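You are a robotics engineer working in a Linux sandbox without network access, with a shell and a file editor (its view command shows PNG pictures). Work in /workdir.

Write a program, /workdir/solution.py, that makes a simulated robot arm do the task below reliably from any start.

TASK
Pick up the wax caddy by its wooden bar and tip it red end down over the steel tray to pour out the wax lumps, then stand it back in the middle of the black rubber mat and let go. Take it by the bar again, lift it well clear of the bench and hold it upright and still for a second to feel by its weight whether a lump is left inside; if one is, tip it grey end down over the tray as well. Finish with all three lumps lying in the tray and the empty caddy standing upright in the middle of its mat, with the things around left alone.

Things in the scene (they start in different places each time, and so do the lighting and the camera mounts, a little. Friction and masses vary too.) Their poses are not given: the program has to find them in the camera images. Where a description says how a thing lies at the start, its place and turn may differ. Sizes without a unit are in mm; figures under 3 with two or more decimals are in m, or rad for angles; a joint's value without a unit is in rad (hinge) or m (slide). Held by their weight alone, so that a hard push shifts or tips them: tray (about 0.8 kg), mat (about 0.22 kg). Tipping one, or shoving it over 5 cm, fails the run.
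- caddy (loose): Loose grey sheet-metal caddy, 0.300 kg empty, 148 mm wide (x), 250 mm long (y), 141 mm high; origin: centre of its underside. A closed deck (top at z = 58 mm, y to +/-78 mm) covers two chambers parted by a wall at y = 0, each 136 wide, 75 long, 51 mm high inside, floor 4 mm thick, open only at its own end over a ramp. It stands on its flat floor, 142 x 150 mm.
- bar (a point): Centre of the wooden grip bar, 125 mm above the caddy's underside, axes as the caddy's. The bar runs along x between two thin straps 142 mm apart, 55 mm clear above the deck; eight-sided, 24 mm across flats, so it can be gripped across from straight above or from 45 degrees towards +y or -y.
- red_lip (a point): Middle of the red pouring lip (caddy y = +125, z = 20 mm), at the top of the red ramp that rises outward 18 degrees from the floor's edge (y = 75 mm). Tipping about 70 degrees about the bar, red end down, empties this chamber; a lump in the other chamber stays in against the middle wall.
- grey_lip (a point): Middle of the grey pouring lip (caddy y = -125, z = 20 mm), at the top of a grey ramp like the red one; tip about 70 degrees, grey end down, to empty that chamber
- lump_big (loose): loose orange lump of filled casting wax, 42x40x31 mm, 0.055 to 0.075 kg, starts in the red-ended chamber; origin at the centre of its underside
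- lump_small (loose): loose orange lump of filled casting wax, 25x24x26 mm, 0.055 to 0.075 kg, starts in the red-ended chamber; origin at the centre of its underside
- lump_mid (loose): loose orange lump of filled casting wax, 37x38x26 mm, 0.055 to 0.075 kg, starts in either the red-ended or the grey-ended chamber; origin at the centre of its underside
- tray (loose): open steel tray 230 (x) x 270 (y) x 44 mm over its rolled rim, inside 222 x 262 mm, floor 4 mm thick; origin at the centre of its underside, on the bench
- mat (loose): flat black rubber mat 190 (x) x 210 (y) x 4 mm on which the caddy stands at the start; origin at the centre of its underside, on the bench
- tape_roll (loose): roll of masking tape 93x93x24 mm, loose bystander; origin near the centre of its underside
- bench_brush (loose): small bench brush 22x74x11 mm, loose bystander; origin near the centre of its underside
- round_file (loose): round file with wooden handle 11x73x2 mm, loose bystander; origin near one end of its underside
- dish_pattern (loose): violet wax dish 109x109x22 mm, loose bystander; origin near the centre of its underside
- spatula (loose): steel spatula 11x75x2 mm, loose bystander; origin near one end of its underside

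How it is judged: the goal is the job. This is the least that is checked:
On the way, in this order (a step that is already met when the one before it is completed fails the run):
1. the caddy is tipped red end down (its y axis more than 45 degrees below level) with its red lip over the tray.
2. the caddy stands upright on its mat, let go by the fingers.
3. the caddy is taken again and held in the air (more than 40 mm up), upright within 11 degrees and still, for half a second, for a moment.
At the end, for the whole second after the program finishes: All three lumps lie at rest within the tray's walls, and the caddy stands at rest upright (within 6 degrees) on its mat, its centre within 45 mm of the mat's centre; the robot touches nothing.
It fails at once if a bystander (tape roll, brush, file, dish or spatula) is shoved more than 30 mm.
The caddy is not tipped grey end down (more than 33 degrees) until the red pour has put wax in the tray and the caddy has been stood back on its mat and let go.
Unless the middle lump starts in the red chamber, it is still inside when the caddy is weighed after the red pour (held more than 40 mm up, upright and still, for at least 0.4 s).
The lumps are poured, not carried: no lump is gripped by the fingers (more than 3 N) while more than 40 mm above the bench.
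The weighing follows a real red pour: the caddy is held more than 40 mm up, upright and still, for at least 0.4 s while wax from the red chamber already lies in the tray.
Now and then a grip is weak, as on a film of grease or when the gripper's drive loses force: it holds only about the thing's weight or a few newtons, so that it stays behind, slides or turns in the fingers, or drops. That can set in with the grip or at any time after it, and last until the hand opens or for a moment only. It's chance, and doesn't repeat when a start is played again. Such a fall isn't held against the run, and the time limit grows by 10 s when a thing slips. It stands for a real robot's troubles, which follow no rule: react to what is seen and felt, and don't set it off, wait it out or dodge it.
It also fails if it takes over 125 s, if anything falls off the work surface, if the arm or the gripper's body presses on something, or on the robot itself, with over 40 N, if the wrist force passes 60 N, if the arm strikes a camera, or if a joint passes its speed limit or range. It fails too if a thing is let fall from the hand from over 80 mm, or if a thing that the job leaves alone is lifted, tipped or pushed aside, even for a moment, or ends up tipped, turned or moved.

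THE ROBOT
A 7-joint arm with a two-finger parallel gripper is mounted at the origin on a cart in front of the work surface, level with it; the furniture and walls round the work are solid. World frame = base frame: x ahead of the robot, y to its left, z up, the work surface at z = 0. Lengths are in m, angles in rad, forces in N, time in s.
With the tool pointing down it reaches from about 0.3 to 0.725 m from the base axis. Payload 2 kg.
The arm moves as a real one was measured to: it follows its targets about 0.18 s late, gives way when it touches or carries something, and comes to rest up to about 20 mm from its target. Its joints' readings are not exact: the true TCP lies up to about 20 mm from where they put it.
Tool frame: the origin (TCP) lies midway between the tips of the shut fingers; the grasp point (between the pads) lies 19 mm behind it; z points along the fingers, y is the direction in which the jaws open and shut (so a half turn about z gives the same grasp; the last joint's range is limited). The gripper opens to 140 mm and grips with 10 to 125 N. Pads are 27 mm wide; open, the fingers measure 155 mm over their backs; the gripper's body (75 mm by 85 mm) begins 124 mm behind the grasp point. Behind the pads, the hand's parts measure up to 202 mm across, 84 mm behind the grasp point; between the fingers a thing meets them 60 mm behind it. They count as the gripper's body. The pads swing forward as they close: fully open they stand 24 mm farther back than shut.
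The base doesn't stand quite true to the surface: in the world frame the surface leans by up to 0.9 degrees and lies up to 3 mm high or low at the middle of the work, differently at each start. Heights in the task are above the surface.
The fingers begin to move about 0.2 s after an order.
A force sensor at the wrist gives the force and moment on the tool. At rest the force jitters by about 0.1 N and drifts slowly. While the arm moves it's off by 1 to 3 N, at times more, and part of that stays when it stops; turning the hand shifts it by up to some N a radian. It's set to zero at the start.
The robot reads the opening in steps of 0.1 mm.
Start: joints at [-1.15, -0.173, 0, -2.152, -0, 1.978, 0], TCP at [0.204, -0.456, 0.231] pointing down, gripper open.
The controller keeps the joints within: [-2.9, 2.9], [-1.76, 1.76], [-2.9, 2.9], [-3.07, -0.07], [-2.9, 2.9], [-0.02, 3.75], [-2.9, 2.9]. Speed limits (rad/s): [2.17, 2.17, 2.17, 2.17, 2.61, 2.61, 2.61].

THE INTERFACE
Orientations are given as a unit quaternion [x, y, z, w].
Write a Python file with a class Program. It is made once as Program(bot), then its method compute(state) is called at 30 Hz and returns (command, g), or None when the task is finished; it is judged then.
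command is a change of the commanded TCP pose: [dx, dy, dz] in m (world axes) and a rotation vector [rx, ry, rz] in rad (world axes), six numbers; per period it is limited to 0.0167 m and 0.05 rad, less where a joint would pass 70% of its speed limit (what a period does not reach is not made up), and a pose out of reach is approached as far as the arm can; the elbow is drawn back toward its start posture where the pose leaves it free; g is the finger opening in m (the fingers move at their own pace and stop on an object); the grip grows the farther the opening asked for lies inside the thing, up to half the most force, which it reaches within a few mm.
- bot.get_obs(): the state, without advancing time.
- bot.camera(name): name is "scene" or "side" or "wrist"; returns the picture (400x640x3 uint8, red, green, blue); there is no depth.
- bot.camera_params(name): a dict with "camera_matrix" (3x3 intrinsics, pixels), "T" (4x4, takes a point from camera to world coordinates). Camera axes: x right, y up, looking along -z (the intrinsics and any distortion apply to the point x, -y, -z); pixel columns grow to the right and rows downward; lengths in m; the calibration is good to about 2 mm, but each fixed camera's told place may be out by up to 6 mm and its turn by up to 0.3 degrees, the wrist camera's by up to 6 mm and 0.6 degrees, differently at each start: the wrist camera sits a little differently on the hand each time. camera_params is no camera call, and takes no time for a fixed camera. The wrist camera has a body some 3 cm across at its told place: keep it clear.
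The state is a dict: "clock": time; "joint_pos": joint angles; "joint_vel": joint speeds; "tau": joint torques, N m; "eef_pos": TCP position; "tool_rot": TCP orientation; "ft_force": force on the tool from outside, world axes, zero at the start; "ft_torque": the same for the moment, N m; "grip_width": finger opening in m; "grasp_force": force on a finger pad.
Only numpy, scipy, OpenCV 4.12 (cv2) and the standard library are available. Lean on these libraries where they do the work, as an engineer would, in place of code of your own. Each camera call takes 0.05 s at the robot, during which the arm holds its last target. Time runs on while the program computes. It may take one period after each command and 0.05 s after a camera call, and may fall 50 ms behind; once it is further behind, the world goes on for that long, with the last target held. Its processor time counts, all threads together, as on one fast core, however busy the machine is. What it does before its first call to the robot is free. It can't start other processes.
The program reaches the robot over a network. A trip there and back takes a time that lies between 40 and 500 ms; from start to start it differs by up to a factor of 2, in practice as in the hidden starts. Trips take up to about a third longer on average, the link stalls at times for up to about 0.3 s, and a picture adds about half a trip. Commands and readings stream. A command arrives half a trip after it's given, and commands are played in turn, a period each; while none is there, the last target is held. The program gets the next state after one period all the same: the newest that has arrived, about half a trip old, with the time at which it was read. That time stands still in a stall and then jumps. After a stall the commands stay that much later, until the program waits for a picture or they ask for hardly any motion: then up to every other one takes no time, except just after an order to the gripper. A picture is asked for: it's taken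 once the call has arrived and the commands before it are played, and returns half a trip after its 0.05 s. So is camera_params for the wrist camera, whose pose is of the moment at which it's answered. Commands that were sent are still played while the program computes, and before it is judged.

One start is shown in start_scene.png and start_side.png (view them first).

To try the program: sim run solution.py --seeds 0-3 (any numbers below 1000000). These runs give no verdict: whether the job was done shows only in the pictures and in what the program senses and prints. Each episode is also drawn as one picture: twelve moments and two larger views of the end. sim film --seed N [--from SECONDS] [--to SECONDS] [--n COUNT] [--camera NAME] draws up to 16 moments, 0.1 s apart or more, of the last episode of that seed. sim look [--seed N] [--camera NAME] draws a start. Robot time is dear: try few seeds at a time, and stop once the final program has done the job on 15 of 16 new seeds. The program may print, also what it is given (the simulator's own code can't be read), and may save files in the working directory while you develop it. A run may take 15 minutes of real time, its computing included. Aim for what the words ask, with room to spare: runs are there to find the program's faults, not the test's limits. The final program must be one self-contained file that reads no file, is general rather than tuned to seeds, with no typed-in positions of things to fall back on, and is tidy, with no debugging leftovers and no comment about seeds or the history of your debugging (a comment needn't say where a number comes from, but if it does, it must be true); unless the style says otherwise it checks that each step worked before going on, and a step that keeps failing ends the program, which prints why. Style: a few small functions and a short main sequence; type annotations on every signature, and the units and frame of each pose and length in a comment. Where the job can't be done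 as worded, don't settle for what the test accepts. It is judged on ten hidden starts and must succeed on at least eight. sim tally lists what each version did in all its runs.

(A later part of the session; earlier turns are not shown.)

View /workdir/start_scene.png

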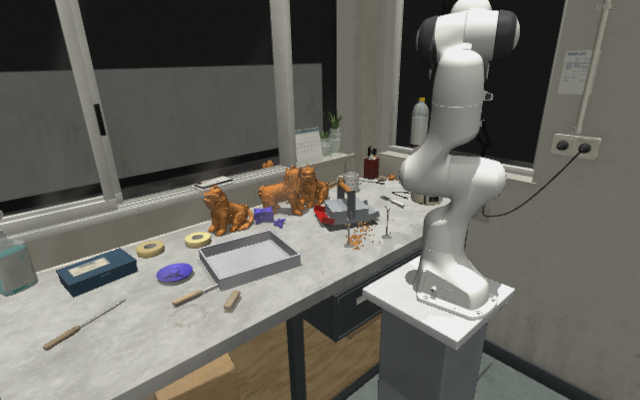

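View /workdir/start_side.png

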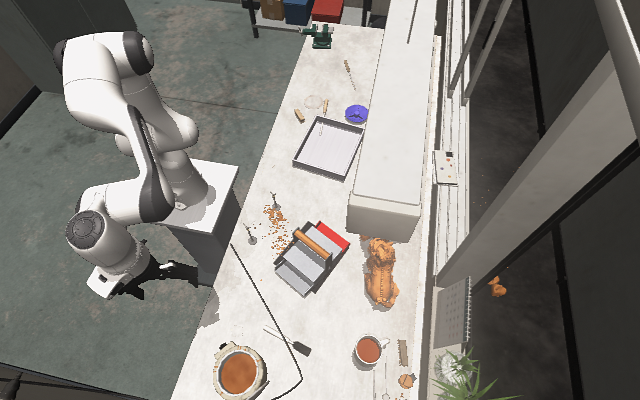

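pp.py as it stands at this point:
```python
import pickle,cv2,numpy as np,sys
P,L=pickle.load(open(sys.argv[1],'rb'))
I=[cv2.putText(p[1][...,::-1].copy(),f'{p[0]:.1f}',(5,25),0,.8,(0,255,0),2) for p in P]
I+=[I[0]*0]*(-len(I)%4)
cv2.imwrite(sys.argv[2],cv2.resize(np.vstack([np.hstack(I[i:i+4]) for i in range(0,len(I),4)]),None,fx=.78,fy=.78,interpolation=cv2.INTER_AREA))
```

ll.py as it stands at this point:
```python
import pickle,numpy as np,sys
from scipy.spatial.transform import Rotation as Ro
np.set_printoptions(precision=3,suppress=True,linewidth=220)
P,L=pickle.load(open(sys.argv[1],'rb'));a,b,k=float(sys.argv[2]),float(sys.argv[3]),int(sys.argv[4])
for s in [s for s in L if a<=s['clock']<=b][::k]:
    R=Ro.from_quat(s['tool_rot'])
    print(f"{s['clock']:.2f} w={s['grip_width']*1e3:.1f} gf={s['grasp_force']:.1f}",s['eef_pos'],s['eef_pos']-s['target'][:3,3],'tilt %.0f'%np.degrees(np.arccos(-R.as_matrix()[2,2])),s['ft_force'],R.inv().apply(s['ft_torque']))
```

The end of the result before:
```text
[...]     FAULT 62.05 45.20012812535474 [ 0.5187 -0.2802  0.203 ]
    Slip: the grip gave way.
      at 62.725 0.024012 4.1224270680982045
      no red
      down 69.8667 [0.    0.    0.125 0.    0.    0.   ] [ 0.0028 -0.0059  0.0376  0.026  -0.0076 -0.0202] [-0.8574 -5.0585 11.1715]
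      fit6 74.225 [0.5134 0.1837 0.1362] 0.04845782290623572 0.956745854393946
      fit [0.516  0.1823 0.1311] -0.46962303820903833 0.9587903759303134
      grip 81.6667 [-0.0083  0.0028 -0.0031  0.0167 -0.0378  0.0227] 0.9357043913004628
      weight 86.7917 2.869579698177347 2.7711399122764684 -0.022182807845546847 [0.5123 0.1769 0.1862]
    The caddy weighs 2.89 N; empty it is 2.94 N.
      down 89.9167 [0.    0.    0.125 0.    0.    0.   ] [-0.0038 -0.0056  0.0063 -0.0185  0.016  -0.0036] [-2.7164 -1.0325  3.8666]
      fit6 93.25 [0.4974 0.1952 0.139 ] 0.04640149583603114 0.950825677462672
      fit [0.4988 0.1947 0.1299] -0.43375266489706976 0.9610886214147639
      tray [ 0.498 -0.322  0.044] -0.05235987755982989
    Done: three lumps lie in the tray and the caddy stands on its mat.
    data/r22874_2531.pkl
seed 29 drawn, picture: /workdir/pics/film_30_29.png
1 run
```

```bash
cd /workdir; python3 pp.py data/r22811_2522.pkl a.png; python3 pp.py data/r22852_2532.pkl b.png; python3 pp.py data/r22874_2531.pkl c.png;python3 ll.py data/r22811_2522.pkl 23.3 35 8; python3 ll.py data/r22811_2522.pkl 45 56 10
```

View /workdir/a.png

View /workdir/b.png

View /workdir/c.png

```text
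23.32 w=22.6 gf=61.8 [ 0.478 -0.304  0.202] [-0.005 -0.005 -0.017] tilt 29 [ 0.393 -0.398 -4.627] [1.882 0.091 0.041]
23.68 w=22.6 gf=61.8 [ 0.484 -0.301  0.201] [-0.    -0.006 -0.021] tilt 34 [-0.138 -0.732 -4.418] [2.232 0.061 0.042]
23.92 w=22.6 gf=61.8 [ 0.483 -0.297  0.201] [-0.002 -0.006 -0.023] tilt 39 [ 0.47  -0.186 -5.291] [2.448 0.058 0.07 ]
24.21 w=25.1 gf=0.7 [ 0.482 -0.291  0.203] [-0.005 -0.005 -0.025] tilt 47 [-0.211 -0.67  -1.629] [2.028 0.057 0.045]
24.46 w=21.7 gf=62.9 [ 0.483 -0.287  0.205] [-0.004  0.    -0.022] tilt 53 [ 0.362 -0.025 -4.085] [3.093 0.215 0.052]
25.87 w=21.7 gf=62.9 [ 0.486 -0.282  0.202] [-0.     0.005 -0.026] tilt 64 [-0.045 -0.056 -4.492] [3.652 0.04  0.072]
26.19 w=21.7 gf=62.9 [ 0.486 -0.282  0.203] [-0.001  0.002 -0.027] tilt 64 [ 0.038  0.244 -4.532] [3.675 0.026 0.075]
26.41 w=21.7 gf=62.9 [ 0.487 -0.283  0.205] [-0.001 -0.002 -0.028] tilt 64 [-0.4   -0.164 -4.605] [ 3.688 -0.021  0.06 ]
26.72 w=21.7 gf=62.9 [ 0.488 -0.282  0.209] [-0.002 -0.006 -0.027] tilt 61 [ 0.023 -0.419 -5.179] [ 3.557 -0.033  0.054]
26.96 w=21.7 gf=62.9 [ 0.491 -0.278  0.215] [-0.001 -0.007 -0.026] tilt 54 [ 0.064  0.844 -4.895] [3.239 0.006 0.056]
27.23 w=21.7 gf=62.8 [ 0.492 -0.275  0.22 ] [-0.001 -0.009 -0.025] tilt 43 [ 0.258  0.316 -3.934] [2.658 0.068 0.06 ]
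27.46 w=21.7 gf=62.7 [ 0.489 -0.272  0.225] [-0.005 -0.012 -0.026] tilt 33 [ 0.18   0.515 -4.347] [1.975 0.127 0.043]
27.79 w=21.7 gf=62.9 [ 0.485 -0.265  0.231] [-0.012 -0.01  -0.024] tilt 15 [ 0.053 -0.439 -1.919] [ 0.429  0.1   -0.141]
28.02 w=21.7 gf=62.7 [ 0.489 -0.265  0.238] [-0.009 -0.014 -0.021] tilt 5 [-0.266 -0.055 -3.681] [0.225 0.095 0.016]
28.31 w=21.7 gf=62.7 [ 0.487 -0.257  0.241] [-0.012 -0.01  -0.02 ] tilt 9 [-0.927 -0.1   -4.423] [-0.932 -0.012 -0.013]
28.58 w=21.7 gf=62.9 [ 0.488 -0.254  0.244] [-0.011 -0.009 -0.019] tilt 20 [-0.03   0.054 -3.656] [-1.725  0.067 -0.023]
28.82 w=21.7 gf=63.0 [ 0.49  -0.253  0.245] [-0.01  -0.009 -0.018] tilt 28 [-0.477  0.424 -4.515] [-2.311  0.038 -0.007]
29.12 w=21.7 gf=62.8 [ 0.492 -0.253  0.246] [-0.003 -0.039 -0.018] tilt 34 [ 0.115 -0.542 -4.334] [-2.38   0.025 -0.009]
29.38 w=21.7 gf=62.8 [ 0.495 -0.252  0.245] [ 0.008 -0.104 -0.018] tilt 35 [-0.32  -0.609 -3.661] [-2.63   0.086 -0.005]
29.64 w=21.7 gf=62.8 [ 0.501 -0.237  0.246] [ 0.025 -0.175 -0.017] tilt 36 [ 0.61  -1.927 -3.365] [-2.7    0.206 -0.006]
29.89 w=21.7 gf=62.8 [ 0.497 -0.183  0.25 ] [ 0.034 -0.216 -0.013] tilt 37 [-1.153 -2.54  -5.926] [-2.679  0.065 -0.007]
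30.17 w=21.7 gf=62.8 [ 0.487 -0.095  0.254] [ 0.034 -0.212 -0.009] tilt 38 [ 0.352 -1.439 -4.155] [-2.632  0.095 -0.012]
30.46 w=21.7 gf=62.8 [0.471 0.013 0.254] [ 0.026 -0.16  -0.009] tilt 37 [-0.043  0.799 -3.348] [-2.513  0.062 -0.023]
30.72 w=21.7 gf=62.8 [0.456 0.092 0.253] [ 0.013 -0.101 -0.01 ] tilt 37 [ 0.071  1.343 -4.709] [-2.383 -0.017 -0.039]
30.98 w=21.7 gf=62.8 [0.447 0.141 0.253] [ 0.005 -0.053 -0.   ] tilt 37 [-0.486 -1.161 -3.843] [-2.551  0.058 -0.027]
31.26 w=21.7 gf=62.8 [0.44  0.184 0.251] [-0.002 -0.009  0.025] tilt 37 [ 0.19   0.728 -3.679] [-2.34   0.046 -0.043]
31.43 w=21.7 gf=62.8 [0.439 0.189 0.25 ] [-0.003 -0.004  0.059] tilt 36 [ 0.068  0.153 -3.39 ] [-2.426  0.057 -0.047]
31.78 w=21.7 gf=62.8 [0.439 0.185 0.232] [-0.004 -0.008  0.074] tilt 36 [-0.022 -1.057 -3.34 ] [-2.487  0.06  -0.028]
32.05 w=21.7 gf=62.8 [0.437 0.186 0.201] [-0.006 -0.007  0.062] tilt 36 [-0.635  0.796 -4.182] [-2.467  0.064 -0.03 ]
32.31 w=21.7 gf=63.2 [0.436 0.186 0.166] [-0.006 -0.007  0.031] tilt 36 [ 0.423 -2.342 -0.752] [-2.322 -0.143 -0.03 ]
32.58 w=21.7 gf=64.1 [0.435 0.187 0.165] [-0.007 -0.007  0.038] tilt 37 [-6.914 -6.364 16.608] [-0.202 -2.665  0.083]
32.82 w=21.7 gf=64.0 [0.435 0.188 0.164] [-0.008 -0.006  0.045] tilt 38 [-6.021 -6.362 17.27 ] [-0.071 -2.452  0.048]
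33.12 w=21.7 gf=63.6 [0.434 0.191 0.164] [-0.008 -0.002  0.045] tilt 39 [-7.835 -5.918 21.299] [ 1.058 -2.82   0.021]
33.36 w=21.5 gf=62.1 [0.434 0.197 0.164] [-0.009  0.004  0.045] tilt 40 [-7.75  -4.684 23.234] [ 2.266 -2.998  0.034]
33.62 w=21.5 gf=60.5 [0.433 0.203 0.164] [-0.009  0.009  0.044] tilt 40 [-7.41  -3.023 23.332] [ 2.564 -2.809  0.036]
33.90 w=21.5 gf=60.6 [0.433 0.202 0.164] [-0.009  0.009  0.044] tilt 40 [-7.787 -3.269 22.589] [ 2.47  -2.83   0.027]
34.19 w=21.5 gf=60.5 [0.433 0.202 0.164] [-0.009  0.009  0.044] tilt 40 [-7.608 -3.486 22.628] [ 2.359 -2.815  0.027]
34.43 w=22.5 gf=43.4 [0.433 0.202 0.164] [-0.009  0.011  0.042] tilt 40 [-6.492 -1.738 19.128] [ 2.036 -2.343  0.   ]
34.70 w=70.0 gf=3.9 [0.436 0.203 0.14 ] [-0.008  0.029 -0.006] tilt 39 [0.119 3.455 8.657] [ 1.32  -0.045 -0.043]
34.95 w=70.0 gf=3.2 [0.437 0.203 0.137] [-0.01   0.052 -0.037] tilt 39 [-1.003  1.856  7.427] [ 0.814 -0.256 -0.086]
45.00 w=70.0 gf=0.0 [0.42  0.335 0.079] [-0.002 -0.003 -0.001] tilt 1 [-0.019 -0.151  0.501] [-0.002  0.075 -0.001]
45.29 w=70.0 gf=0.0 [0.42  0.335 0.079] [-0.001 -0.003 -0.001] tilt 1 [-0.093 -0.114  0.147] [-0.002  0.073  0.002]
45.65 w=23.3 gf=61.5 [0.42  0.337 0.079] [-0.001 -0.001 -0.001] tilt 1 [ 0.812  0.613 -0.394] [-0.013  0.392 -0.034]
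45.98 w=23.3 gf=61.5 [0.42  0.336 0.079] [-0.001 -0.001 -0.002] tilt 1 [0.354 1.003 0.082] [0.256 0.183 0.034]
46.33 w=23.3 gf=61.5 [0.42  0.336 0.079] [-0.001 -0.001 -0.017] tilt 1 [ 0.313  1.146 -0.063] [0.291 0.172 0.04 ]
46.64 w=23.6 gf=30.4 [0.421 0.336 0.079] [-0.001 -0.002 -0.032] tilt 1 [-0.477  0.077 -2.571] [ 0.085 -0.015  0.011]
47.73 w=23.2 gf=60.9 [0.424 0.337 0.095] [ 0.003 -0.001 -0.016] tilt 1 [ 0.068 -0.278 -3.837] [-0.058  0.066  0.006]
47.98 w=23.2 gf=60.9 [0.424 0.337 0.095] [ 0.003 -0.001 -0.046] tilt 1 [ 0.098 -0.271 -3.948] [-0.061  0.063  0.007]
48.36 w=23.2 gf=60.9 [0.424 0.336 0.097] [ 0.002 -0.001 -0.104] tilt 1 [ 0.587 -0.482 -5.221] [-0.056  0.06   0.013]
48.69 w=23.2 gf=60.9 [0.424 0.337 0.135] [ 0.002  0.    -0.113] tilt 1 [-0.638 -0.977 -3.87 ] [-0.015  0.117  0.002]
48.82 w=23.2 gf=60.9 [0.423 0.338 0.159] [ 0.     0.014 -0.095] tilt 1 [-0.203  0.338 -3.652] [-0.001  0.115  0.006]
49.38 w=23.2 gf=60.9 [0.423 0.34  0.234] [-0.012  0.098 -0.02 ] tilt 1 [ 0.059 -0.282 -3.97 ] [-0.002  0.132  0.015]
49.70 w=23.2 gf=60.9 [0.423 0.337 0.239] [-0.021  0.16  -0.015] tilt 2 [-0.516  1.194 -4.113] [0.22  0.065 0.007]
50.02 w=23.2 gf=60.9 [0.441 0.283 0.242] [-0.003  0.108 -0.002] tilt 2 [-1.251  0.921 -4.655] [0.21  0.173 0.01 ]
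50.38 w=23.2 gf=60.9 [0.453 0.187 0.245] [0.009 0.012 0.036] tilt 2 [ 1.557 -2.724 -4.182] [-0.372  0.181 -0.003]
50.68 w=23.2 gf=60.9 [0.446 0.176 0.242] [0.002 0.001 0.078] tilt 2 [ 0.525  0.051 -2.791] [0.05  0.233 0.005]
51.02 w=23.2 gf=60.9 [0.439 0.176 0.217] [-0.005  0.001  0.084] tilt 2 [ 0.367  0.439 -3.044] [0.038 0.152 0.007]
51.39 w=23.2 gf=60.9 [0.439 0.174 0.168] [-0.006 -0.001  0.042] tilt 2 [ 0.226 -0.574 -4.043] [0.032 0.175 0.011]
51.73 w=23.2 gf=60.9 [0.438 0.173 0.132] [-0.006 -0.002  0.016] tilt 3 [-0.16  -0.149 -4.004] [0.052 0.186 0.014]
52.06 w=23.2 gf=60.9 [0.438 0.173 0.12 ] [-0.006 -0.002  0.011] tilt 3 [ 0.078 -0.146 -4.26 ] [0.054 0.177 0.014]
52.35 w=23.2 gf=61.0 [0.438 0.173 0.116] [-0.006 -0.002  0.011] tilt 3 [ 0.117 -0.389 -3.253] [0.065 0.169 0.014]
52.73 w=23.2 gf=61.0 [0.438 0.172 0.105] [-0.006 -0.003  0.005] tilt 3 [-0.159 -0.195 -3.611] [0.07  0.177 0.011]
52.99 w=23.2 gf=61.0 [0.438 0.172 0.102] [-0.006 -0.003  0.008] tilt 3 [-0.047 -0.06  -3.79 ] [0.07  0.175 0.015]
53.38 w=23.2 gf=61.0 [0.438 0.172 0.096] [-0.006 -0.003  0.007] tilt 3 [ 0.114 -0.12  -3.588] [0.075 0.183 0.016]
53.73 w=23.2 gf=61.0 [0.438 0.172 0.091] [-0.006 -0.003  0.006] tilt 3 [ 0.159  0.072 -3.846] [0.081 0.174 0.02 ]
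```

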